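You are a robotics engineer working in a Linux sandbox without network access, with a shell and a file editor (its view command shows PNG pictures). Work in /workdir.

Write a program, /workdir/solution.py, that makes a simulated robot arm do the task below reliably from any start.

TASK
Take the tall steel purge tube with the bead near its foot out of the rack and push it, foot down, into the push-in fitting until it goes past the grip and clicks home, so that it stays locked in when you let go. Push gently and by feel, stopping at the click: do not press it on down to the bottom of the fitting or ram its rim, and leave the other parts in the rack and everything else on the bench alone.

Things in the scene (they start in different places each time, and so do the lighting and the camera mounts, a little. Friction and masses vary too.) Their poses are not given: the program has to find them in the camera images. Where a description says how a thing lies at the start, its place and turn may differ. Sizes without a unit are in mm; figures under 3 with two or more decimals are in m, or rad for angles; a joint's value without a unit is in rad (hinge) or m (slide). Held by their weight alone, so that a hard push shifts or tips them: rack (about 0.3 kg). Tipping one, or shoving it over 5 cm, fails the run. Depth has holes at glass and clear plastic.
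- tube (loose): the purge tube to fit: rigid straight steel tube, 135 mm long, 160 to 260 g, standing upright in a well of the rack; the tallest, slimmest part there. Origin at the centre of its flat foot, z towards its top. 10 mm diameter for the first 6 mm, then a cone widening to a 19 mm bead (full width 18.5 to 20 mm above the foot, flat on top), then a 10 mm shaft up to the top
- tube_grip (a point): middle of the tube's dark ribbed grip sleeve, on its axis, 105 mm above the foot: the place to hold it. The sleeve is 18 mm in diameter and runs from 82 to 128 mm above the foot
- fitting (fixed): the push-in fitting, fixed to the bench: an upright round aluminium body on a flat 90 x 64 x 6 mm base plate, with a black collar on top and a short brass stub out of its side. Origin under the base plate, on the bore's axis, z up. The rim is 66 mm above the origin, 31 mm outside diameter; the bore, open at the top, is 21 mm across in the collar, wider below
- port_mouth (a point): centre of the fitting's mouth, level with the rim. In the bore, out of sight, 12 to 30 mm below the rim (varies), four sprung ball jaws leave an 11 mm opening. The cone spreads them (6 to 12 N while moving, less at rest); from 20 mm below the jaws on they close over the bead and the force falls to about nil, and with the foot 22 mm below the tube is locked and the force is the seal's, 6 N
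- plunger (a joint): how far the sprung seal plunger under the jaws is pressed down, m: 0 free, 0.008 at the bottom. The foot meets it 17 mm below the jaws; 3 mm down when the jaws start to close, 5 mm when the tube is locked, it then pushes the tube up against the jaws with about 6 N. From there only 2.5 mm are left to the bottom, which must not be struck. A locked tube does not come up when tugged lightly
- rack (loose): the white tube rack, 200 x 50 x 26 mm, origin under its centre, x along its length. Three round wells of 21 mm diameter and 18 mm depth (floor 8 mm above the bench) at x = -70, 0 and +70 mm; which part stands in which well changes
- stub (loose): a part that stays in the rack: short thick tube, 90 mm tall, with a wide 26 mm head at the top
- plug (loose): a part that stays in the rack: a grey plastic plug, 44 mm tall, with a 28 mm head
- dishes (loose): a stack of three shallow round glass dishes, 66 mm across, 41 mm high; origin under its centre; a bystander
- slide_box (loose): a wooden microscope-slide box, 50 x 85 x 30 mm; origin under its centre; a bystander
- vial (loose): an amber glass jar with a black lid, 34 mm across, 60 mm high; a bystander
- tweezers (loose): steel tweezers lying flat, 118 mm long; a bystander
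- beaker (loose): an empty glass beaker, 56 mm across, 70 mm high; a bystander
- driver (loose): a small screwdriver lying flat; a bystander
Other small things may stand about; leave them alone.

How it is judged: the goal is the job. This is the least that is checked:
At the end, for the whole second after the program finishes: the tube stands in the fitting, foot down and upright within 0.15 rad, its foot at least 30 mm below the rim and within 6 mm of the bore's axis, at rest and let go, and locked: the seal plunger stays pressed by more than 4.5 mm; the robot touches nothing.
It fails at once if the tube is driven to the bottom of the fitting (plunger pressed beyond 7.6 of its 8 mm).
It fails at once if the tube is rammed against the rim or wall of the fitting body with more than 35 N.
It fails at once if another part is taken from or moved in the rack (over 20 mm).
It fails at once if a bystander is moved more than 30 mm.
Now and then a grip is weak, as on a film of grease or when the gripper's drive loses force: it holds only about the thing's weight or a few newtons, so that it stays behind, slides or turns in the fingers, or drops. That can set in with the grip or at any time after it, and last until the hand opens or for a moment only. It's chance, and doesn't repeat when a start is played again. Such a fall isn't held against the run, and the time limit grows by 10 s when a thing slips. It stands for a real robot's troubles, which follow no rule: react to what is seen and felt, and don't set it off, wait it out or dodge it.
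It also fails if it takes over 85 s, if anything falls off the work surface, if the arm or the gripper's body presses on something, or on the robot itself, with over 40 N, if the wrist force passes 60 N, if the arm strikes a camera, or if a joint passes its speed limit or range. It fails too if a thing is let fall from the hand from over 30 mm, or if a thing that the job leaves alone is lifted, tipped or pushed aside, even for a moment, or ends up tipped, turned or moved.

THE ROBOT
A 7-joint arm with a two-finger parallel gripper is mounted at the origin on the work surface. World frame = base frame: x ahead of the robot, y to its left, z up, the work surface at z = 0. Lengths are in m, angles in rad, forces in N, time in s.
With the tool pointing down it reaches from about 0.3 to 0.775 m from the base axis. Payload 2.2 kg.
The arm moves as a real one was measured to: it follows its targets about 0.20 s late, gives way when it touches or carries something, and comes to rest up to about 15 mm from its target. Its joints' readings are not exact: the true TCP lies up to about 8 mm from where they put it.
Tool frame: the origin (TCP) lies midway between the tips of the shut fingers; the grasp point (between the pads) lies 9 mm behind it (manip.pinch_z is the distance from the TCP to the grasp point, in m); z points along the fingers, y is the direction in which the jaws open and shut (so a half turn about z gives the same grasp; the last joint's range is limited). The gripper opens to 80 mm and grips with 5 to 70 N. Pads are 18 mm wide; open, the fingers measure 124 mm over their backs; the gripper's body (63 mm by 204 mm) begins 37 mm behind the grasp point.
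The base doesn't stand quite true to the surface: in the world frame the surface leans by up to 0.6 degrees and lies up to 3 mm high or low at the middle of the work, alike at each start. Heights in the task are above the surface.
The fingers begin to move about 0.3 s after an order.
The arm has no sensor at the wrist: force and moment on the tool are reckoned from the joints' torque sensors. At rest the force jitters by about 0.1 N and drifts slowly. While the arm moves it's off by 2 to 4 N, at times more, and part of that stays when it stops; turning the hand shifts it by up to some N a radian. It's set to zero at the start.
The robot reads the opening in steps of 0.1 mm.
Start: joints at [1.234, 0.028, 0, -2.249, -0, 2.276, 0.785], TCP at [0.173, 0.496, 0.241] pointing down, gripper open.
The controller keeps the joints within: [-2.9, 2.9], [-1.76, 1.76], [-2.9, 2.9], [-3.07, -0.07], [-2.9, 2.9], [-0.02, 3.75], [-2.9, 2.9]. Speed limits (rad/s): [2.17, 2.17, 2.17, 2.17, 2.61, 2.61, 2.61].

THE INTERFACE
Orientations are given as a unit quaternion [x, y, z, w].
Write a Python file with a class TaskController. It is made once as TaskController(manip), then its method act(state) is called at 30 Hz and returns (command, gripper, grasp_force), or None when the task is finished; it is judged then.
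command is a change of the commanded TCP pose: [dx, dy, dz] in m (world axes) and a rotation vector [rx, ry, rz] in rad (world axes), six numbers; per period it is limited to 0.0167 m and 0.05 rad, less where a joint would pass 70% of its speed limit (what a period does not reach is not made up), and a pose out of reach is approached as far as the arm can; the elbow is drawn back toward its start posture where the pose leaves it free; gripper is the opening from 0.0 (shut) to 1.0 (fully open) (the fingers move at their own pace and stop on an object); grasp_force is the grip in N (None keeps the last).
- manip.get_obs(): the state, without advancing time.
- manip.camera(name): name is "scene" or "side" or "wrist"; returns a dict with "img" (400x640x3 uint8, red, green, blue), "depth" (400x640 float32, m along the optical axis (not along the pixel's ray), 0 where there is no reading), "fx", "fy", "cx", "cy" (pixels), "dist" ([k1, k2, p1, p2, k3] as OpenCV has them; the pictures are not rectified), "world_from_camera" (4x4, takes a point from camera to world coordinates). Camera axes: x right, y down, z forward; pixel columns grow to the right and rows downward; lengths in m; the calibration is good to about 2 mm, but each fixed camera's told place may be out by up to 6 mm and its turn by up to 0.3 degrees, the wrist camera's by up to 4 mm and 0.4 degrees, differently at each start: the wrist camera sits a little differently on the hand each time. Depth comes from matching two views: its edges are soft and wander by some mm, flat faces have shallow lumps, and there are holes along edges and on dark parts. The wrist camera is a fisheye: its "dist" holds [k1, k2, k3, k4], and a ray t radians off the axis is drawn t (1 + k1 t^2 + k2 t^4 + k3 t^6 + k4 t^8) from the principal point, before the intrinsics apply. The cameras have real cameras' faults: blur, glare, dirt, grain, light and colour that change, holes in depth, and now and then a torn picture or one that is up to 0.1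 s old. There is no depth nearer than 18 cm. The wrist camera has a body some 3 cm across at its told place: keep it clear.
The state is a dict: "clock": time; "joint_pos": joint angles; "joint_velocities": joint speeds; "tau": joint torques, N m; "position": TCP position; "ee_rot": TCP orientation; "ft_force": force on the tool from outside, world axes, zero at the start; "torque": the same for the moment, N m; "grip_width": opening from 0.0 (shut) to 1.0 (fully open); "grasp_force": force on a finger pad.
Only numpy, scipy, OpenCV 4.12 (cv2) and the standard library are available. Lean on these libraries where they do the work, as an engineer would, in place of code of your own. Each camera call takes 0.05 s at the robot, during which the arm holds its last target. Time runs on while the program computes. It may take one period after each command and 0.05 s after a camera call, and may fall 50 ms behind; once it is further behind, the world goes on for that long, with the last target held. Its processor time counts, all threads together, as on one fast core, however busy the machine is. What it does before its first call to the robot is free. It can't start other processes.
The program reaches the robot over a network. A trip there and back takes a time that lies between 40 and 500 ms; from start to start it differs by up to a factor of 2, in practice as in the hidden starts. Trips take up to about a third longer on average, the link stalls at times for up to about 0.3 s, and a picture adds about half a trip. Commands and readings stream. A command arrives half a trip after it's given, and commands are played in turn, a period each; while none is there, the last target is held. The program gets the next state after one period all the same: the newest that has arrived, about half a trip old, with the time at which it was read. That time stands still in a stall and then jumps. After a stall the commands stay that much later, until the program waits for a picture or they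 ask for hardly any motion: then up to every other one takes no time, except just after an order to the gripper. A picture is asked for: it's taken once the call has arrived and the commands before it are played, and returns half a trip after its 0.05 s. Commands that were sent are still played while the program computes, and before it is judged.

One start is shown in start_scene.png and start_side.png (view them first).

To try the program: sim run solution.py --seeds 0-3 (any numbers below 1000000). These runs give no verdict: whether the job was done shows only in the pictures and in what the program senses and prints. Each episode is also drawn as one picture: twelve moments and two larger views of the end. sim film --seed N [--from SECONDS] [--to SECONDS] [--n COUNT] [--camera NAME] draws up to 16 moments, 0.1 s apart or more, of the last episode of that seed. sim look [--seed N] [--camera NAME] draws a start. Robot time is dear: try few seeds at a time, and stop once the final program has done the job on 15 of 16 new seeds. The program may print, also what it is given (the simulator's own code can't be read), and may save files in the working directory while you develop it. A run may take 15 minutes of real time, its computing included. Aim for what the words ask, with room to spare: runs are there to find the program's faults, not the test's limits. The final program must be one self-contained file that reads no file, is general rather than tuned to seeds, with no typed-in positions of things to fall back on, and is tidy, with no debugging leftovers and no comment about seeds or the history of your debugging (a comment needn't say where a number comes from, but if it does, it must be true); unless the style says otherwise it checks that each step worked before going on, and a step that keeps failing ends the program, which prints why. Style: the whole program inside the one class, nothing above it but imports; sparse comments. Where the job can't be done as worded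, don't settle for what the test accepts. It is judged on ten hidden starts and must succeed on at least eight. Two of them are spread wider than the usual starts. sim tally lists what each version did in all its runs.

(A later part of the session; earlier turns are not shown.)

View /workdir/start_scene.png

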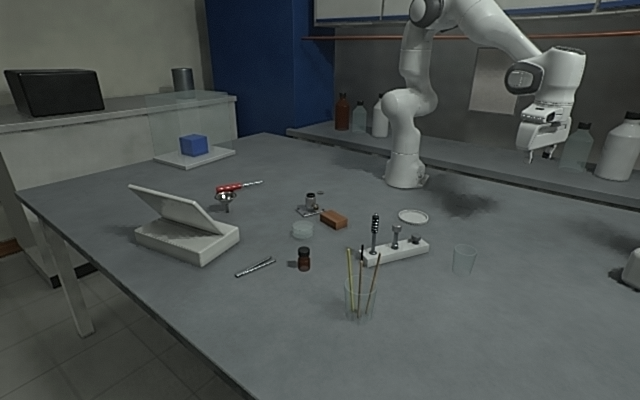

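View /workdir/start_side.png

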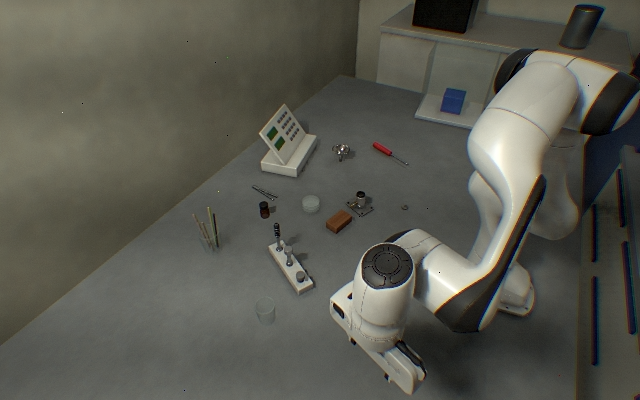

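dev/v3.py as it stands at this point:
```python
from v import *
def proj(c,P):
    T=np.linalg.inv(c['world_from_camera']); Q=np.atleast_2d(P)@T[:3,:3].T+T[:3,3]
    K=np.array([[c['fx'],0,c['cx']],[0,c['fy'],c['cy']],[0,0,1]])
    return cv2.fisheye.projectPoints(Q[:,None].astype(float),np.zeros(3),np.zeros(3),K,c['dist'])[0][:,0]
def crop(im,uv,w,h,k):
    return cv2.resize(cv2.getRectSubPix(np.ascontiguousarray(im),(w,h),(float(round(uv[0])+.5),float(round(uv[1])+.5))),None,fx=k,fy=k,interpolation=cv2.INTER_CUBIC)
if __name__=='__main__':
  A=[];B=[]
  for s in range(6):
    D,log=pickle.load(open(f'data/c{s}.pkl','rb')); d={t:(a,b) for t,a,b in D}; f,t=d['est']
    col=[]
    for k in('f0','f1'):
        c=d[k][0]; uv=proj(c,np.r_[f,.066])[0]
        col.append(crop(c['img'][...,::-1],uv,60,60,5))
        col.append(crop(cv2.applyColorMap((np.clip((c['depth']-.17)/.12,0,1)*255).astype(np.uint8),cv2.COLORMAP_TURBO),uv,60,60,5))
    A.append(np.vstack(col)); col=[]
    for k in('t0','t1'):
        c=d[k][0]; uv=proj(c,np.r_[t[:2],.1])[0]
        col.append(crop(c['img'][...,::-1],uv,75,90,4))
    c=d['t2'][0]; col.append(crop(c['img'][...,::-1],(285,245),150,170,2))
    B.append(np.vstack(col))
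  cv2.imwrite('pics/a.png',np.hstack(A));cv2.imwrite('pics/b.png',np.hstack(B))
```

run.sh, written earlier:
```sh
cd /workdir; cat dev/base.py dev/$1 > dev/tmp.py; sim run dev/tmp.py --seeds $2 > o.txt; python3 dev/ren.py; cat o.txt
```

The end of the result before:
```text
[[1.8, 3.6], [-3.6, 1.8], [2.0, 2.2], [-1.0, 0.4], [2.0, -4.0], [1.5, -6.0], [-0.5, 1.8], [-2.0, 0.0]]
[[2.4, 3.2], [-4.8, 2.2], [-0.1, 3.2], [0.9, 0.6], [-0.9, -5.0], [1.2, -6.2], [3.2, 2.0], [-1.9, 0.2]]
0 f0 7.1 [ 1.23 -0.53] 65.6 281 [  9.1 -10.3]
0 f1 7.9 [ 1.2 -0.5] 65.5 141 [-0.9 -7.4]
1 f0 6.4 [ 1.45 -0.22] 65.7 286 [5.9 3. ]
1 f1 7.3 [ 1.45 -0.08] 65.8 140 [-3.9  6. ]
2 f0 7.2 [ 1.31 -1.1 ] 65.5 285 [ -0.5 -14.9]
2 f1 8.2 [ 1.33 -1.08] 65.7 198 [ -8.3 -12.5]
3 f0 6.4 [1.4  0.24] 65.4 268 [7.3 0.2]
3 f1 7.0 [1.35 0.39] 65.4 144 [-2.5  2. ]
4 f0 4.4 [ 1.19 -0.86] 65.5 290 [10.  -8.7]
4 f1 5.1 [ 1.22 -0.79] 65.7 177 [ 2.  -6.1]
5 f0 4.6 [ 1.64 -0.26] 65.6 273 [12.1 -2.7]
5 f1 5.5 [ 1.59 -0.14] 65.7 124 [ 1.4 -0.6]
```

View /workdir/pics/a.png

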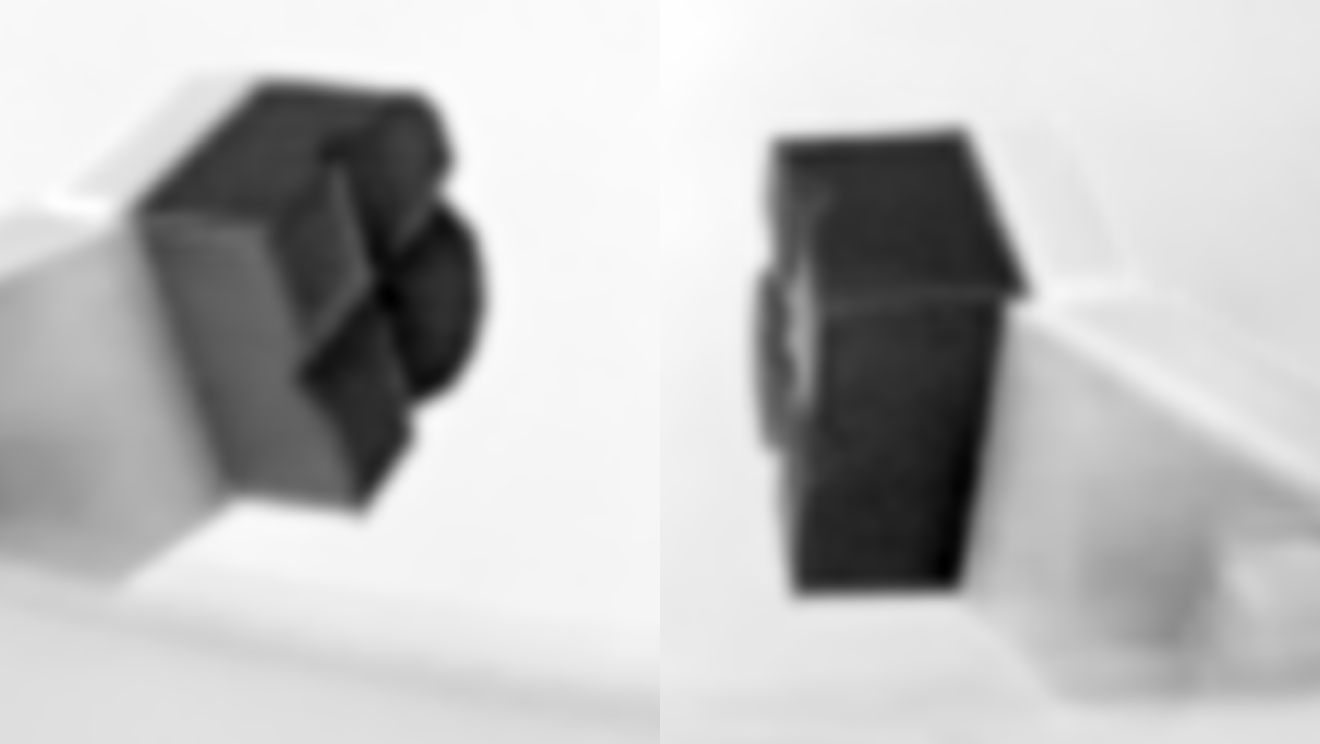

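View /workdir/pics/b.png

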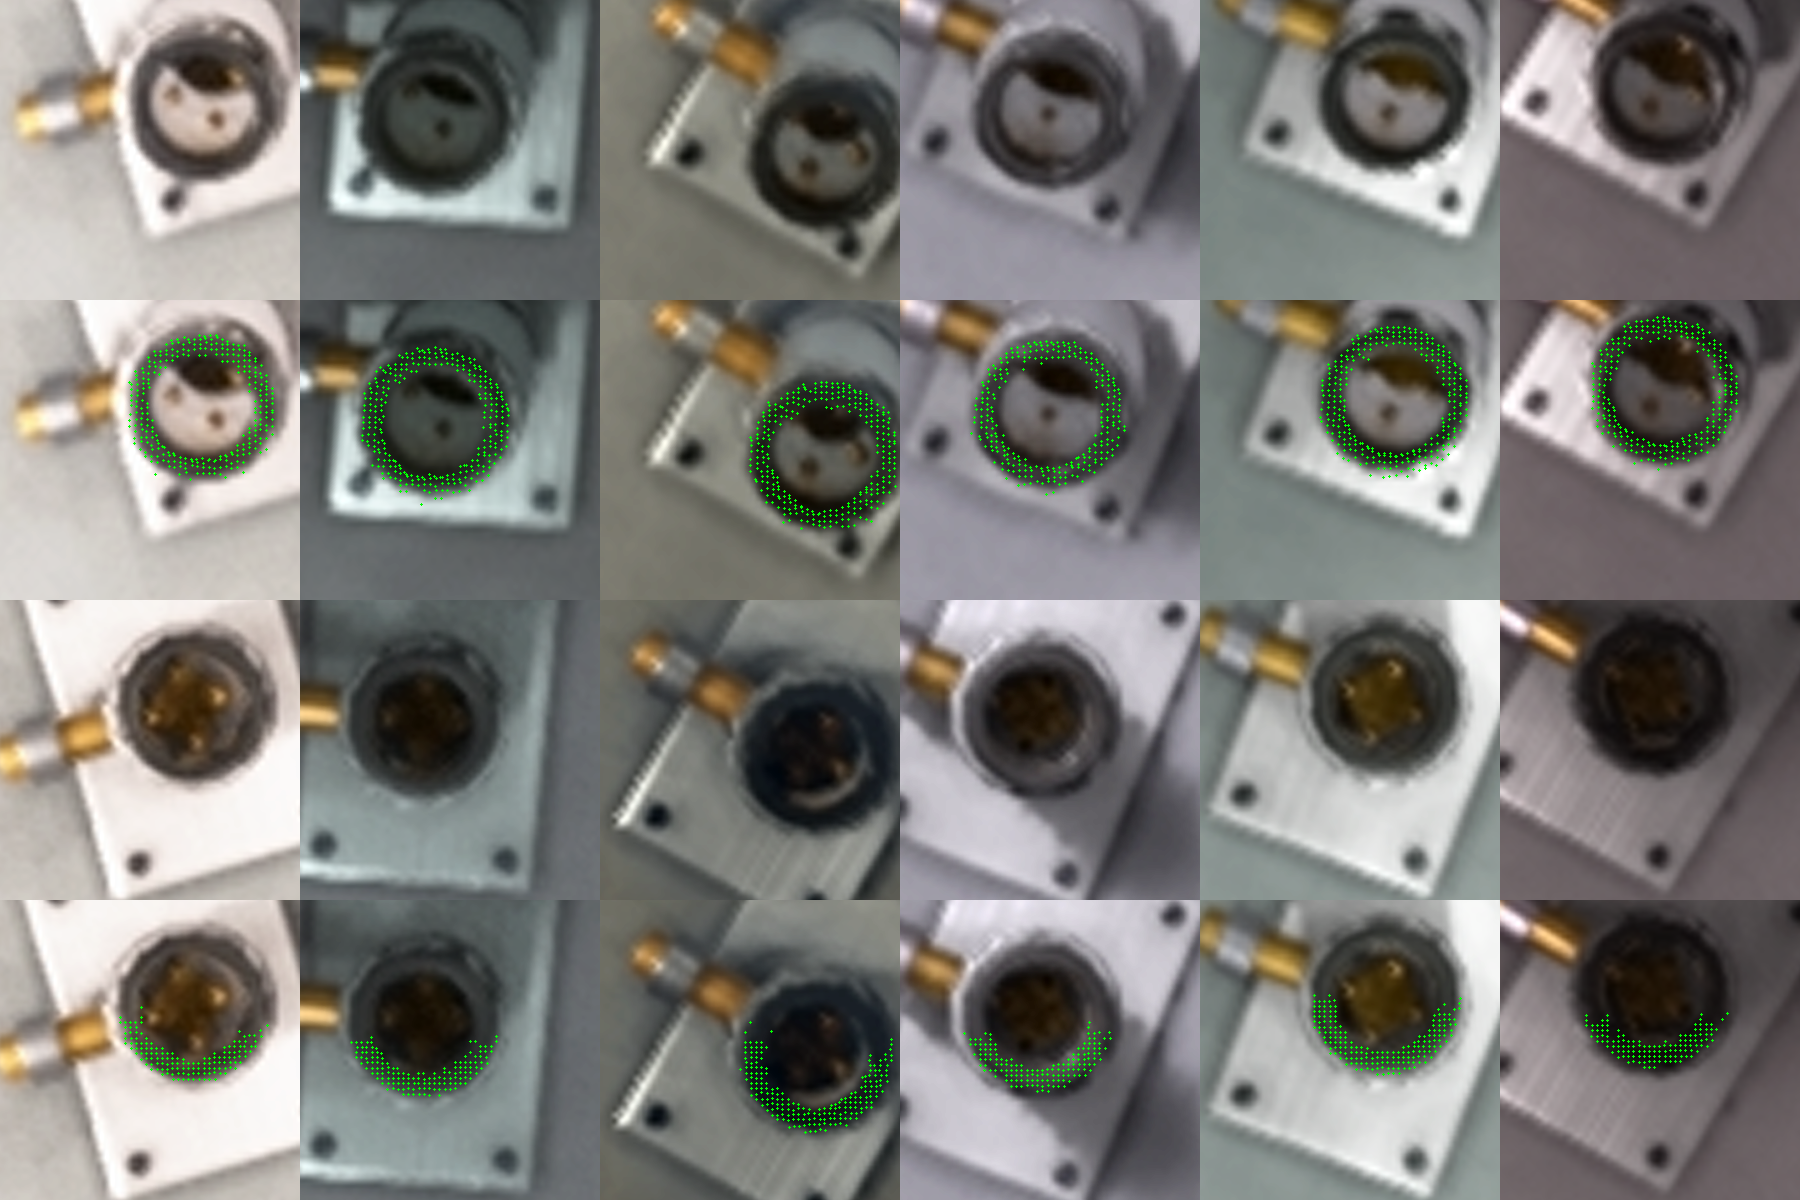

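```bash
cd /workdir; cat > dev/pads.py <<'E'
from v3 import *
from scipy.spatial.transform import Rotation as R
D,log=pickle.load(open('data/s_x.pkl','rb')) if 0 else pickle.load(open('data/c0.pkl','rb'))
c,st=[(a,b) for t,a,b in D if t=='t1'][0]
D,log=pickle.load(open('data/s1.pkl','rb')); _,c,st=D[4]
# told mount from the start pose (arm at rest)
Tw=np.array([[9.43764845e-01,-3.14592559e-01,-1.01683036e-01,2.17290087e-01],[-3.30617475e-01,-8.97972220e-01,-2.90410015e-01,5.48081842e-01],[5.22878862e-05,3.07696952e-01,-9.51484410e-01,3.33513444e-01],[0,0,0,1]])
T=np.eye(4);T[:3,:3]=R.from_quat([8.15618240e-01,5.78590138e-01,-4.75890629e-04,3.35739804e-04]).as_matrix();T[:3,3]=[0.17343213,0.49532938,0.24067576]
X=np.linalg.inv(T)@Tw; print(X.round(5))
K=np.array([[c['fx'],0,c['cx']],[0,c['fy'],c['cy']],[0,0,1]])
for x0,pts in((185,[(135,212),(262,80),(420,92),(455,165),(440,195),(480,240),(487,310),(460,385),(412,412),(415,440),(363,517),(228,497)]),(338,[(113,137),(305,128),(370,298),(343,305),(300,592),(133,597),(122,450),(98,430),(97,275),(112,260)])):
    uv=np.array(pts)/12+[x0,236]
    n=np.c_[cv2.fisheye.undistortPoints(uv[:,None],K,c['dist'])[:,0],np.ones(len(uv))]@X[:3,:3].T
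    P=X[:3,3]+n*((-.0088-X[2,3])/n[:,2])[:,None]
    print((P[:,:2]*1e3).round(1).tolist())
E
python3 dev/pads.py
```

```text
[[-1.6000e-04 -9.5184e-01 -3.0659e-01  6.4170e-02]
 [ 1.0000e+00 -1.7000e-04  0.0000e+00  2.3960e-02]
 [-6.0000e-05 -3.0659e-01  9.5184e-01 -9.2910e-02]
 [ 0.0000e+00  0.0000e+00  0.0000e+00  1.0000e+00]]
[[0.1, -57.4], [9.6, -45.5], [9.7, -35.7], [5.5, -34.8], [3.5, -36.2], [0.9, -34.5], [-3.7, -35.3], [-9.1, -38.5], [-11.6, -42.3], [-13.6, -42.7], [-20.3, -48.4], [-20.6, -58.3]]
[[9.7, 39.3], [9.9, 48.3], [-0.2, 52.7], [-0.6, 51.4], [-20.0, 51.6], [-19.8, 42.5], [-9.3, 41.1], [-7.9, 39.8], [1.8, 39.0], [2.7, 39.7]]
```

```bash
cd /workdir; cat > dev/core.py <<'E'
import cv2
import numpy as np
from scipy import ndimage, optimize
from scipy.spatial.transform import Rotation


class Core:
    RATE = 30
    RIM_Z, RIM_R = 0.066, 0.013
    PAD_OUTLINES = (
        [(0.1, -57.4), (9.6, -45.5), (9.7, -35.7), (5.5, -34.8), (3.5, -36.2), (0.9, -34.5),
         (-3.7, -35.3), (-9.1, -38.5), (-11.6, -42.3), (-13.6, -42.7), (-20.3, -48.4), (-20.6, -58.3)],
        [(9.7, 39.3), (9.9, 48.3), (-0.2, 52.7), (-0.6, 51.4), (-20.0, 51.6), (-19.8, 42.5),
         (-9.3, 41.1), (-7.9, 39.8), (1.8, 39.0), (2.7, 39.7)])
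    pinch = 0.0088

    @staticmethod
    def intrinsics(shot):
        return np.array([[shot["fx"], 0, shot["cx"]], [0, shot["fy"], shot["cy"]], [0, 0, 1]])

    @staticmethod
    def carry(frame, points):
        return points @ frame[:3, :3].T + frame[:3, 3]

    def cloud(self, shot):
        v, u = np.nonzero(shot["depth"] > 0)
        undistort = cv2.fisheye.undistortPoints if len(shot["dist"]) == 4 else cv2.undistortPoints
        rays = undistort(np.c_[u, v].astype(float)[:, None], self.intrinsics(shot), shot["dist"])[:, 0]
        return self.carry(shot["world_from_camera"], np.c_[rays, np.ones(len(u))] * shot["depth"][v, u, None])

    def project(self, shot, points):
        local = self.carry(np.linalg.inv(shot["world_from_camera"]), points.reshape(-1, 3))
        flat = local[:, :2] / np.maximum(local[:, 2:], 1e-3)
        pixels = cv2.fisheye.distortPoints(flat[:, None], self.intrinsics(shot), shot["dist"])
        return pixels.reshape(*points.shape[:-1], 2)

    @staticmethod
    def shade(shot):
        return cv2.GaussianBlur(np.log(shot["img"].astype(np.float32).mean(2) + 4), (0, 0), 0.7)

    def contrast(self, shot, edge, outside):
        a = self.project(shot, edge)
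        step = self.project(shot, outside) - a
        step /= np.linalg.norm(step, axis=-1, keepdims=True) + 1e-9
        light, dark = (cv2.remap(shot["shade"], (a + s * step).astype(np.float32), None, cv2.INTER_LINEAR,
                                 borderMode=cv2.BORDER_REPLICATE) for s in (1.1, -1.1))
        return (light - dark) / (np.abs(light - dark) + 0.25)

    @staticmethod
    def search(score, spans, size=20, rounds=40):
        best = optimize.differential_evolution(
            lambda x: -score(x.T), [(-s, s) for s in spans], popsize=size, maxiter=rounds, tol=0.002,
            strategy="rand1bin", recombination=0.9, mutation=(0.3, 0.7),
            vectorized=True, updating="deferred", polish=False, seed=0)
        return best.x, -best.fun

    def pad_shift(self, shots, mount):
        edge, outside = [], []
        for outline in self.PAD_OUTLINES:
            corners = np.array(outline) / 1000
            for a, b in zip(corners, np.roll(corners, -1, 0)):
                length = np.linalg.norm(b - a)
                count = int(np.ceil(length / 0.002))
                on = a + np.outer((np.arange(count) + 0.5) / count, b - a)
                edge.append(on)
                outside.append(on + 0.001 * np.array([b[1] - a[1], a[0] - b[0]]) / length)
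        edge, outside = (np.insert(np.vstack(p), 2, -self.pinch, 1) for p in (edge, outside))
        shot = dict(shots[0], world_from_camera=mount, shade=np.mean([s["shade"] for s in shots], 0))
        return self.search(lambda d: self.contrast(shot, edge - d[:, None], outside - d[:, None]).mean(1), [0.007] * 3)

    @staticmethod
    def bench_plane(points):
        points = points[np.abs(points[:, 2]) < 0.03][::5]
        rows = np.c_[points[:, :2], np.ones(len(points))]
        keep = np.ones(len(points), bool)
        for tolerance in (0.012, 0.006, 0.004, 0.003, 0.003):
            plane = np.linalg.lstsq(rows[keep], points[keep, 2], rcond=None)[0]
            keep = np.abs(rows @ plane - points[:, 2]) < tolerance
        return plane

    def bench_frame(self, points, xy):
        plane = self.bench_plane(points[np.linalg.norm(points[:, :2] - xy[:2], axis=1) < 0.18])
        frame = np.eye(4)
        frame[:3, :3] = Rotation.align_vectors([[-plane[0], -plane[1], 1]], [[0, 0, 1]])[0].as_matrix()
        frame[:3, 3] = *xy[:2], plane @ [*xy[:2], 1]
        return frame

    def fit_mouth(self, shot, xy):
        points = self.cloud(shot)
        frame = self.bench_frame(points, xy)
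        local = self.carry(np.linalg.inv(frame), points)
        top = local[(np.abs(local[:, 2] - self.RIM_Z) < 0.003) & (np.hypot(*local[:, :2].T) < 0.045)]
        off = lambda c: np.linalg.norm(top[:, :2] - c, axis=1) - self.RIM_R
        centre = optimize.least_squares(off, np.median(top[:, :2], 0), loss="soft_l1", f_scale=0.003).x
        frame[:3, 3] = self.carry(frame, np.r_[centre, self.RIM_Z])
        return frame, len(top), np.std(off(centre))

    def tube_outline(self, eye, foot, axis):
        """Points on the tube's outline as seen from eye, and points just outside them."""
        foot, axis = foot[:, None], axis[:, None]
        side = np.cross(axis, eye - foot)
        side /= np.linalg.norm(side, axis=-1, keepdims=True)
        front = np.cross(side, axis)
        along = np.linspace(0.084, 0.126, 14)
        arc = np.linspace(-1.2, 1.2, 9)
        ring = np.linspace(-2.2, 2.2, 14)
        height = np.r_[along, along, 0 * arc + 0.082, 0 * arc + 0.128, 0 * ring + 0.019][:, None]
        radius = np.r_[np.full(46, 0.009), 0 * ring + 0.0102][:, None]
        angle = np.r_[0 * along + 1.45, 0 * along - 1.45, arc, np.pi + arc, ring][:, None]
        out = np.cos(angle) * front + np.sin(angle) * side
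        edge = foot + height * axis + radius * out
        return edge, edge + 0.001 * out

    def fit_standing(self, shot, frame, lean=1e-6):
        def pose(x):
            axis = np.c_[x[:, 2:], np.ones(len(x))]
            axis = axis / np.linalg.norm(axis, axis=1, keepdims=True) @ frame[:3, :3].T
            return self.carry(frame, np.c_[x[:, :2], np.full(len(x), 0.026)]) - 0.018 * axis, axis
        eye = shot["world_from_camera"][:3, 3]
        x, q = self.search(lambda x: self.contrast(shot, *self.tube_outline(eye, *pose(x))).mean(1), [0.025, 0.025, lean, lean], 30, 60)
        foot, axis = pose(x[None])
        return foot[0], axis[0], q
E
cat > dev/t1.py <<'E'
from v3 import *
from core import *
import time
k=Core(); X=np.array([[-1.6e-04,-9.5184e-01,-3.0659e-01,6.417e-02],[1,-1.7e-04,0,2.396e-02],[-6e-05,-3.0659e-01,9.5184e-01,-9.291e-02],[0,0,0,1]])
def draw(c,e,w=75,h=90,z=4):
    uv=k.project(c,e).reshape(-1,2); m=uv.mean(0).round(); im=crop(c['img'][...,::-1],m,w,h,z)
    for u in uv: cv2.circle(im,tuple(((u-m-.5+[(w-1)/2,(h-1)/2]+.5)*z-.5).round().astype(int).tolist()),1,(0,255,0),-1)
    return im
if __name__=='__main__':
  B=[]
  for s in range(6):
    D,log=pickle.load(open(f'data/c{s}.pkl','rb')); d={t:(a,b) for t,a,b in D}; f,t=d['est']; col=[]
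    for n in('f0','f1','t0','t1','t2'):
        c=d[n][0]; c['shade']=k.shade(c); t0=time.time(); x,q=k.pad_shift([c],X); print(s,n,(x*1e3).round(1),round(q,2),round(time.time()-t0,2))
    fr,n,sd=k.fit_mouth(d['f0'][0],f); print(' mouth',(fr[:3,3]*1e3).round(1),n,round(sd*1e3,2))
    for n in('t0','t1','t2'):
        c=d[n][0]; fr=k.bench_frame(k.cloud(c),t)
        for lean in(1e-6,.1):
            t0=time.time(); ft,ax,q=k.fit_standing(c,fr,lean); print('  ',n,(ft*1e3).round(1),((ft+.105*ax)*1e3).round(1),np.degrees(ax[:2]).round(1),round(q,2),round(time.time()-t0,2))
            if lean<.01: col.append(draw(c,k.tube_outline(c['world_from_camera'][:3,3],ft[None],ax[None])[0],75,100))
    B.append(np.vstack(col))
  cv2.imwrite('pics/b.png',np.hstack(B))
E
python3 dev/t1.py
```

View /workdir/pics/b.png

```text
0 f0 [ 1.6 -1.4  1.4] 0.7 0.2
0 f1 [ 1.5 -1.4  1.5] 0.7 0.13
0 t0 [ 1.5 -1.4  1.4] 0.68 0.12
0 t1 [ 1.4 -1.4  1.6] 0.67 0.1
0 t2 [ 1.4 -1.5  1.8] 0.59 0.12
 mouth [ 500.9 -174.1   73.4] 266 1.29
   t0 [589.1 116.   15.6] [586.4 116.  120.6] [-1.5  0. ] 0.54 0.24
   t0 [589.4 116.2  15.6] [586.1 116.  120.6] [-1.8 -0.1] 0.54 0.32
   t1 [588.5 116.   15.5] [585.8 116.  120.5] [-1.5 -0. ] 0.54 0.23
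   t1 [588.8 116.6  15.5] [585.9 115.9 120.5] [-1.6 -0.4] 0.54 0.31
   t2 [588.5 116.7  15.4] [585.8 116.5 120.4] [-1.5 -0.1] 0.52 0.22
   t2 [587.8 117.2  15.4] [586.3 116.3 120.4] [-0.8 -0.5] 0.53 0.34
1 f0 [0.6 3.  1.5] 0.68 0.13
1 f1 [0.6 3.1 1.6] 0.69 0.13
1 t0 [0.7 2.9 1.2] 0.66 0.13
1 t1 [0.8 2.9 1. ] 0.65 0.13
1 t2 [0.8 2.9 1. ] 0.59 0.12
 mouth [617.9 155.2  72.6] 269 1.34
   t0 [ 581.  -134.5   15. ] [ 578.8 -133.1  119.9] [-1.2  0.7] 0.59 0.16
   t0 [ 579.6 -133.6   14.9] [ 578.9 -133.1  119.9] [-0.4  0.3] 0.61 0.39
   t1 [ 579.8 -133.9   14.9] [ 577.5 -132.5  119.8] [-1.3  0.7] 0.6 0.2
   t1 [ 579.3 -133.    14.8] [ 577.5 -132.5  119.8] [-1.   0.3] 0.61 0.33
   t2 [ 579.2 -132.6   14.9] [ 576.9 -131.5  119.9] [-1.2  0.6] 0.55 0.22
   t2 [ 579.2 -132.3   14.9] [ 577.  -131.5  119.9] [-1.2  0.4] 0.56 0.37
2 f0 [ 2.4 -0.3 -0.6] 0.7 0.14
2 f1 [ 2.5 -0.3 -0.7] 0.71 0.13
2 t0 [ 2.5 -0.3 -0.6] 0.73 0.11
2 t1 [ 2.5 -0.2 -0.6] 0.58 0.14
2 t2 [ 2.4 -0.2 -0.5] 0.54 0.12
 mouth [ 643.1 -206.8   73.5] 269 1.36
   t0 [579.3 169.5  13.7] [576.4 170.3 118.7] [-1.6  0.4] 0.63 0.16
   t0 [579.4 170.3  13.7] [576.4 170.1 118.7] [-1.7 -0.1] 0.64 0.38
   t1 [578.6 170.2  13.5] [575.8 170.9 118.5] [-1.6  0.4] 0.47 0.23
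   t1 [579.5 171.   13.6] [575.6 170.8 118.5] [-2.1 -0.1] 0.48 0.43
   t2 [578.1 171.4  13.4] [575.4 172.  118.4] [-1.5  0.3] 0.38 0.25
   t2 [578.9 171.4  13.5] [574.5 172.1 118.4] [-2.4  0.4] 0.38 0.5
3 f0 [-1.  -0.1  1.9] 0.77 0.11
3 f1 [-1.1 -0.1  1.9] 0.76 0.12
3 t0 [-0.9 -0.1  1.7] 0.8 0.11
3 t1 [-0.9 -0.1  1.7] 0.79 0.1
3 t2 [-1.   0.   1.7] 0.75 0.1
 mouth [471.7 268.2  72.6] 260 1.32
   t0 [ 439.7 -297.4   16. ] [ 438.  -295.7  121. ] [-0.9  0.9] 0.58 0.19
   t0 [ 440.4 -297.    16. ] [ 437.8 -295.7  121. ] [-1.5  0.7] 0.58 0.28
   t1 [ 440.1 -296.9   15.8] [ 438.3 -295.3  120.8] [-0.9  0.9] 0.56 0.16
   t1 [ 440.6 -296.7   15.8] [ 437.7 -295.   120.8] [-1.6  0.9] 0.56 0.3
   t2 [ 440.  -295.7   15.6] [ 438.2 -294.2  120.6] [-1.   0.8] 0.47 0.2
   t2 [ 441.6 -295.6   15.6] [ 436.6 -293.9  120.5] [-2.7  0.9] 0.51 0.33
4 f0 [-1.4 -0.  -3.2] 0.71 0.15
4 f1 [-1.5 -0.  -2.9] 0.69 0.11
4 t0 [-1.1  0.1 -3.4] 0.81 0.14
4 t1 [-1.1  0.1 -3.5] 0.79 0.12
4 t2 [-1.1  0.1 -3.4] 0.71 0.11
 mouth [ 666.1 -200.9   70.8] 273 1.38
   t0 [605.7 217.8  11. ] [603.  217.9 116. ] [-1.5  0. ] 0.64 0.18
   t0 [605.1 217.1  11. ] [603.  217.9 115.9] [-1.2  0.5] 0.65 0.35
   t1 [605.3 217.9  10.9] [602.7 217.9 115.9] [-1.4  0. ] 0.64 0.22
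   t1 [604.9 217.3  10.9] [602.6 218.  115.9] [-1.3  0.4] 0.64 0.29
   t2 [604.9 218.6  10.8] [602.3 218.6 115.8] [-1.4 -0. ] 0.5 0.2
   t2 [603.5 217.7  10.8] [602.8 218.4 115.8] [-0.4  0.4] 0.53 0.41
5 f0 [-3.5 -0.6 -1.5] 0.74 0.14
5 f1 [-3.5 -0.6 -1.6] 0.73 0.12
5 t0 [-3.2 -0.8 -2.2] 0.78 0.12
5 t1 [-3.2 -0.7 -2.1] 0.78 0.12
5 t2 [-3.2 -0.7 -2.1] 0.74 0.12
 mouth [672.2 229.3  70.9] 257 1.27
   t0 [ 553.  -105.4   12.1] [ 550.5 -104.   117. ] [-1.4  0.8] 0.68 0.16
   t0 [ 553.6 -104.7   12.1] [ 550.5 -104.2  117. ] [-1.7  0.3] 0.69 0.29
   t1 [ 552.3 -104.7   12.1] [ 549.7 -103.3  117. ] [-1.4  0.8] 0.64 0.17
   t1 [ 553.  -104.2   12.1] [ 549.7 -103.3  117. ] [-1.8  0.5] 0.65 0.3
   t2 [ 551.8 -103.3   12. ] [ 549.3 -102.1  117. ] [-1.4  0.7] 0.47 0.2
   t2 [ 553.7 -103.    12.1] [ 545.9 -101.   116.8] [-4.2  1.1] 0.5 0.33
```

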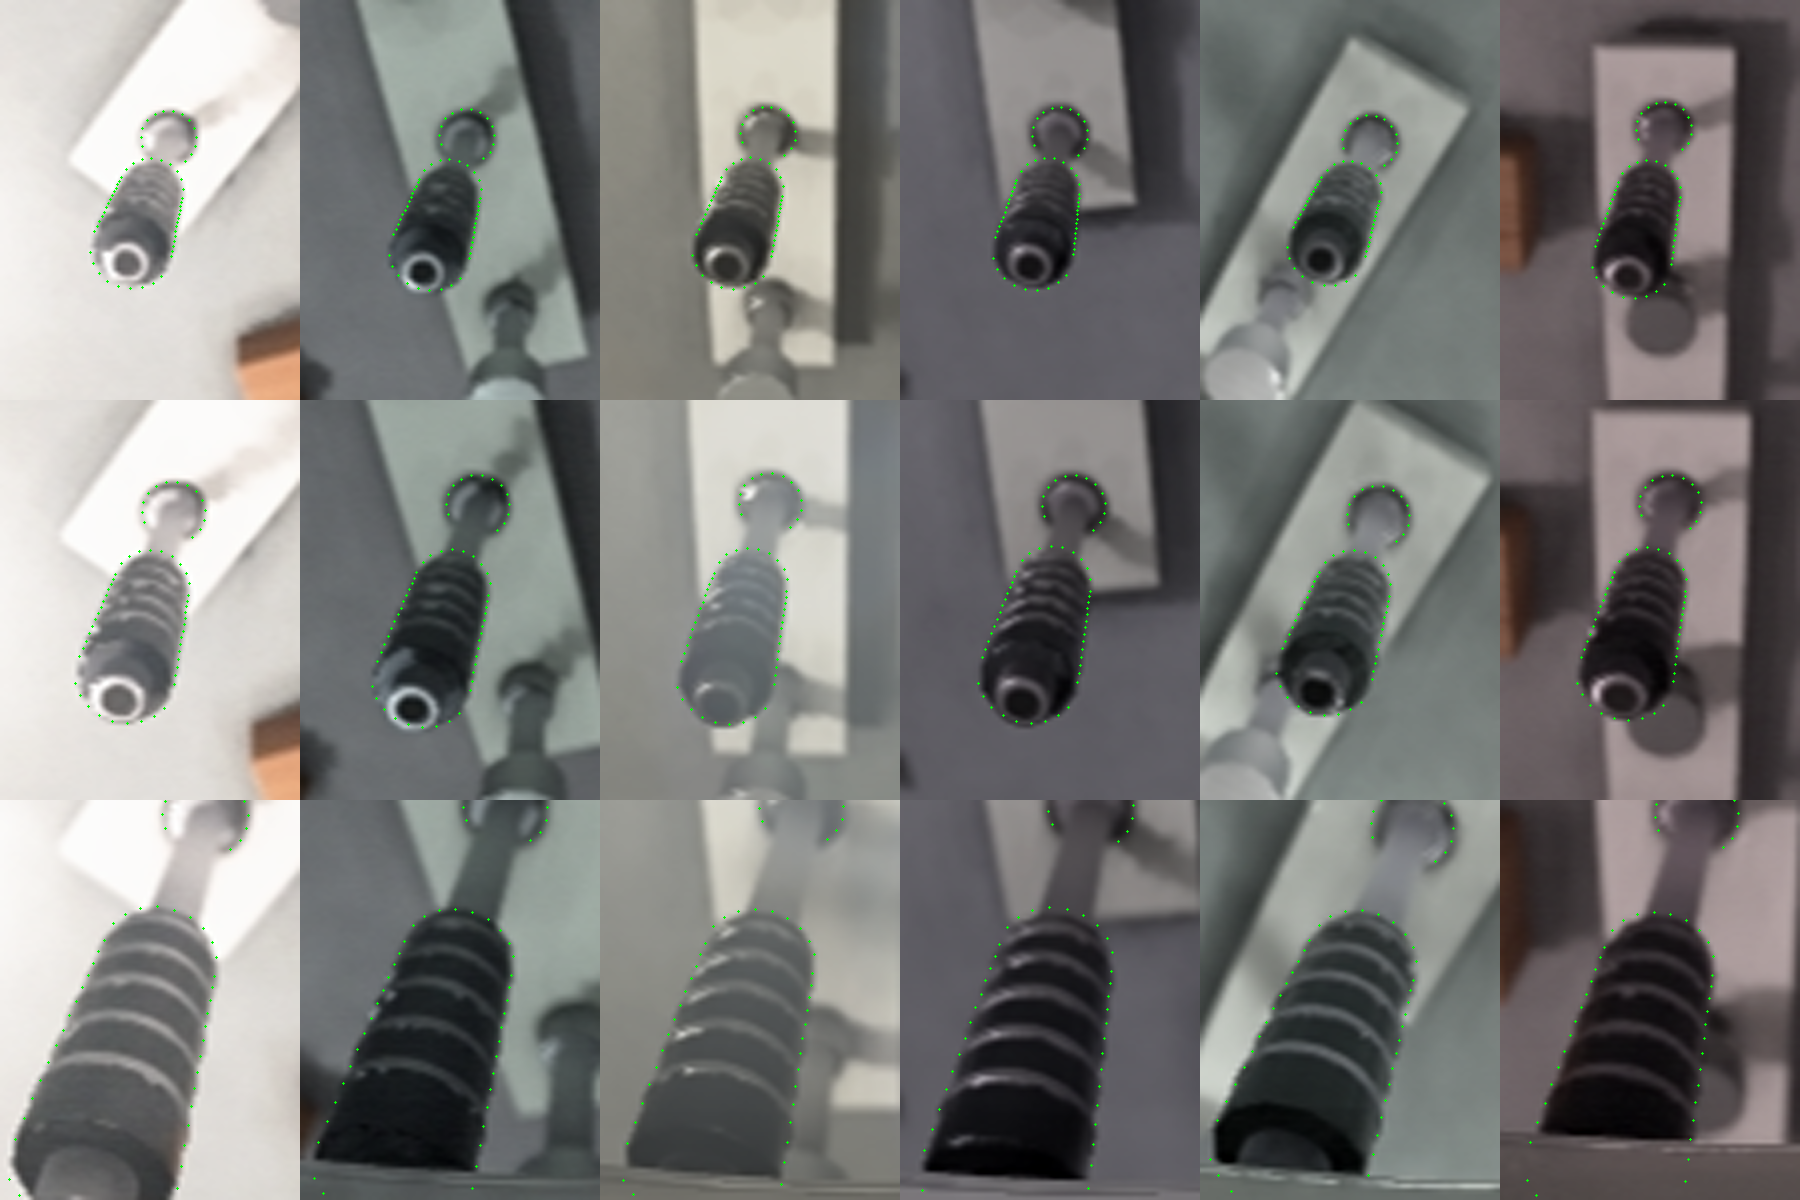

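```bash
cd /workdir; cat dev/core.py > dev/e2.py; cat >> dev/e2.py <<'E'
class TaskController(Base,Core):
    NAME='i'
    def look(s,tag):
        c=s.shot(tag); c['told']=c['world_from_camera']; c['tool']=c['told']@np.linalg.inv(s.mount0); c['world_from_camera']=c['tool']@s.mount; c['shade']=s.shade(c); return c
    def rot(s): return R.from_quat(s.st['ee_rot'])
    def to(s,p,r,v=.2,w=.7):
        yield from s.glide(p-s.st['position'],(r*s.rot().inv()).as_rotvec(),v); yield from s.wait(w)
        print(s.tag,round(s.st['clock'],1),((p-s.st['position'])*1e3).round(1),np.degrees((r*s.rot().inv()).as_rotvec()).round(2))
    def main(s):
        st=s.st; T=np.eye(4);T[:3,:3]=s.rot().as_matrix();T[:3,3]=st['position']
        c=s.shot('w'); c['shade']=s.shade(c); s.mount0=np.linalg.inv(T)@c['world_from_camera']
        d,q=s.pad_shift([c],s.mount0); s.mount=s.mount0.copy(); s.mount[:3,3]+=d; print('pad',d,q)
        sc,c,a,cnt,w,t,C=survey([(n,s.shot(n,n)) for n in('scene','side')])
        f=max([c for c in C if c[0]>25],key=lambda c:c[3]-c[4])[1]
        r=R.from_quat([1,0,0,0])
        yield from s.to(np.r_[f,.21],r,.3)
        F,n,sd=s.fit_mouth(s.look('f'),f); print(F[:3,3],n,sd)
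        yield from s.to(np.r_[t[:2],.2],r)
        c=s.look('t'); B=s.bench_frame(s.cloud(c),t); ft,ax,q=s.fit_standing(c,B); rb=R.from_matrix(B[:3,:3])*r
        yield from s.to(ft+.15*ax,rb); yield from s.to(ft+.148*ax,rb)
        c=s.look('t1'); B=s.bench_frame(s.cloud(c),t); ft,ax,q=s.fit_standing(c,B)
        yield from s.to(ft+.097*ax,rb,.08); yield from s.to(ft+.096*ax,rb)
        s.look('pre'); s.grip=0; s.tag='close'; yield from s.wait(1.5); s.look('closed'); print(s.st['grip_width']*80,s.st['grasp_force'])
        foot=s.rot().inv().apply(ft-s.st['position']); print('foot',foot); foot[:2]=0
        s.tag='lift'; yield from s.glide(ax*.04,v=.05); yield from s.glide(ax*.08); yield from s.wait(.5); s.look('up')
        up=F[:3,2]; rf=R.from_matrix(F[:3,:3])*r; home=F[:3,3]-rf.apply(foot); s.tag='carry'
        s.D.append(('est',F,foot))
        yield from s.to(home+.05*up,rf); s.look('h0'); yield from s.to(home+.012*up,rf);  yield from s.to(home+.008*up,rf); s.look('h1')
        s.tag='ins'; f0=s.st['ft_force'][2]
        for i in range(900):
            tip=s.st['position']+s.rot().apply(foot); e=F[:3,3]-tip; dep=e@up; e-=dep*up
            yield np.r_[-up*.004/30+(e*.02 if dep<.01 else 0),(rf*s.rot().inv()).as_rotvec()*.02]
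            if s.st['ft_force'][2]-f0>20 or dep>.058: break
            if i%30==0: print(i,round(dep*1e3,1),(s.st['ft_force']).round(1))
        s.tag='end'; yield from s.wait(.5); s.look('in')
        s.tag='tug'; yield from s.glide(up*.03,v=.008); yield from s.wait(.5); s.look('tug')
E
bash dev/run.sh e2.py 0-2
```

```text
seed 0: ran (49.05 s, 0.23 s of it while the program computed)
  peaks (forces smoothed over 0.04 s; joint_speed as a share of its limit): {'wrist_N': 18.34, 'joint_speed': 0.38}
  printed:
    pad [ 0.00160181 -0.00141104  0.00155617] 0.7304959893226624
     4.2 [ 3.4 -1.4  2.4] [0.75 0.15 0.11]
    [ 0.50244615 -0.17274611  0.07188361] 210 0.0013300471359328143
     6.7 [-0.1  3.  -0.1] [-0.39  0.56 -1.11]
     8.1 [ 0.6 -0.6  1.4] [-0.19 -1.56  0.24]
     9.0 [-4.3 -2.1 -2.1] [-0.59 -0.1   0.28]
     10.7 [2.7 0.8 0.8] [0.12 0.03 0.03]
     11.7 [ 2.7  0.6 -0.2] [0.02 0.02 0.04]
    16.95503105590062 39.9867189489305
    foot [ 0.00269995 -0.00038232  0.09628495]
    carry 18.1 [-0.3  0.1  5.9] [ 0.12 -1.6   1.49]
    carry 19.4 [ 5.1  0.2 -2.8] [ 0.67 -0.02 -0.18]
    carry 20.4 [ 4.3 -0.3 -1.3] [ 0.48 -0.   -0.27]
    0 -9.4 [ 6.4 -5.5 -2.2]
    30 -7.3 [ 6.8 -4.8 -2.5]
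    60 -3.3 [ 6.5 -4.4 -2.6]
    90 0.7 [ 6.1 -5.5 -2.4]
    120 4.6 [ 5.8 -5.3 -2.2]
    150 8.5 [ 5.8 -5.8 -1.8]
    180 12.5 [ 5.5 -6.8 -1.9]
    210 15.5 [ 5.3 -6.7 -2.1]
    240 16.7 [ 4.7 -6.1 -0.7]
    270 23.5 [ 4.5 -6.5 -2.1]
    300 26.2 [ 4.4 -6.1 -0.2]
    330 28.1 [ 4.  -6.2  1.2]
    360 30.3 [ 3.6 -6.1  2.8]
    390 32.9 [ 3.4 -5.6  3.8]
    420 35.1 [ 3.1 -5.6  5.7]
    450 35.9 [ 2.5 -5.7  7.2]
    480 42.1 [ 2.2 -5.4  6.8]
    510 42.7 [ 1.9 -5.7  8.4]
    540 43.4 [ 1.9 -5.7 10.2]
    570 43.5 [ 1.5 -5.1 12.8]
    600 43.6 [ 1.2 -4.6 15. ]
    630 43.7 [ 0.9 -4.3 17.2]
    /workdir/data/i_215984009515.pkl
seed 1: ran (49.42 s, 0.26 s of it while the program computed)
  peaks (forces smoothed over 0.04 s; joint_speed as a share of its limit): {'wrist_N': 19.09, 'joint_speed': 0.29}
  printed:
    pad [0.00123912 0.00291556 0.00027881] 0.8387008309364319
     3.3 [3.2 0.1 3.1] [-0.19  0.58 -0.78]
    [0.61940526 0.15200526 0.07232141] 203 0.0013278072123766665
     5.6 [-4.6 -2.5  2. ] [-0.34 -1.37  1.28]
     6.8 [ 1.2  0.  -2.1] [-0.01  0.06  0.36]
     7.8 [ 1.   0.  -3.1] [-0.1   0.11 -0.38]
     9.4 [2.4 0.3 2.9] [ 0.04 -0.06 -0.75]
     10.4 [ 0.6 -0.1  0.7] [ 0.02  0.14 -0.19]
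    16.95503105590062 39.968144511803985
    foot [0.00028358 0.00036646 0.09518772]
    carry 16.3 [7.7 2.4 3.6] [-0.2  -0.56  0.16]
    carry 17.5 [ 2.3  0.2 -0. ] [ 0.35 -1.17  0.04]
    carry 18.5 [-2.4  0.3 -2.3] [ 0.53 -0.03  0.04]
    0 -10.2 [-7.   1.1 -1.6]
    30 -8.1 [-6.8  0.1 -1.7]
    60 -4.2 [-6.4 -1.1 -1.4]
    90 -0.2 [-5.7 -0.9 -1.3]
    120 3.8 [-5.8 -0.4 -1. ]
    150 7.7 [-5.6  0.5 -0.7]
    180 11.7 [-5.7  0.8 -0.9]
    210 15.7 [-5.   1.3 -0.9]
    240 19.7 [-5.   0.6 -1.3]
    270 23.7 [-5.3  0.5 -1.7]
    300 27.6 [-4.7  0.3 -2.2]
    330 29.1 [-5.   0.7 -0.8]
    360 31.2 [-5.1  1.6 -0. ]
    390 33.5 [-5.7  1.2  0.8]
    420 36.1 [-6.7  1.2  2.2]
    450 38.3 [-7.2  0.9  3.3]
    480 39.0 [-7.6  0.6  5.1]
    510 44.8 [-8.2  0.4  5.5]
    540 45.5 [-8.2  0.2  6.1]
    570 46.5 [-8.4 -0.2  7.9]
    600 46.6 [-8.4 -0.1 10. ]
    630 46.7 [-8.7 -0.  12. ]
    660 46.8 [-9.   0.  14.1]
    690 46.9 [-9.4 -0.1 16.5]
    720 47.0 [-10.2  -0.3  18.4]
    /workdir/data/i_215982262534.pkl
seed 2: ran (49.17 s, 0.2 s of it while the program computed)
  peaks (forces smoothed over 0.04 s; joint_speed as a share of its limit): {'wrist_N': 16.47, 'joint_speed': 0.39}
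  printed:
    pad [ 0.00231891 -0.00048991 -0.00041437] 0.6617411375045776
     4.3 [ 1.9 -2.3  3.8] [-0.25  0.75 -0.63]
    [ 0.64544679 -0.20696675  0.0739793 ] 202 0.0013647171790394706
     7.2 [-1.9  0.3  0.5] [-0.29 -1.83  0.1 ]
     8.4 [ 1.4 -0.4 -1.2] [-0.   -0.04  0.02]
     9.4 [ 0.9 -0.2 -3.4] [0.   0.1  0.01]
     11.0 [2.1 1.1 3. ] [ 0.1  -0.01  0.02]
     12.0 [0.5 0.6 0.6] [0.04 0.19 0.02]
    17.095155279503107 39.90194717422128
    foot [ 2.34913950e-05 -7.24946682e-04  9.54305125e-02]
    carry 18.5 [ 6.5 -1.   4. ] [ 1.55 -0.13  0.72]
    carry 19.8 [2.8 0.3 0.1] [-0.07 -1.24  0.16]
    carry 20.8 [-2.1 -0.3 -2.2] [-0.46 -0.03  0.12]
    0 -10.2 [-2.1 -1.5 -3.7]
    30 -8.1 [-1.4 -2.4 -3.5]
    60 -4.3 [-1.6 -2.4 -2.4]
    90 -0.4 [-1.9 -2.3 -1. ]
    120 3.5 [-1.4 -2.9 -0.8]
    150 7.5 [-1.1 -3.1 -0.9]
    180 11.5 [-2.1 -4.4 -1.2]
    210 15.4 [-1.9 -4.  -1.1]
    240 19.4 [-1.1 -4.  -0.8]
    270 21.8 [-2.1 -4.1  0.6]
    300 23.5 [-2.1 -4.   1.6]
    330 25.9 [-2.2 -3.2  1.9]
    360 28.6 [-2.6 -3.1  3.1]
    390 30.9 [-2.6 -3.3  3.7]
    420 31.7 [-3.1 -3.5  5.1]
    450 37.6 [-2.  -2.9  4.9]
    480 37.8 [-2.3 -2.7  5.5]
    510 39.3 [-2.3 -2.3  7.5]
    540 39.4 [-2.7 -1.9  9.5]
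    570 39.5 [-3.2 -2.  11.4]
    600 39.6 [-3.3 -2.  13.3]
    630 39.7 [-3.6 -1.7 15.1]
    /workdir/data/i_215982504572.pkl
seed 0 drawn, picture: /workdir/pics/film_19_0.png
seed 1 drawn, picture: /workdir/pics/film_19_1.png
seed 2 drawn, picture: /workdir/pics/film_19_2.png
3 run
```

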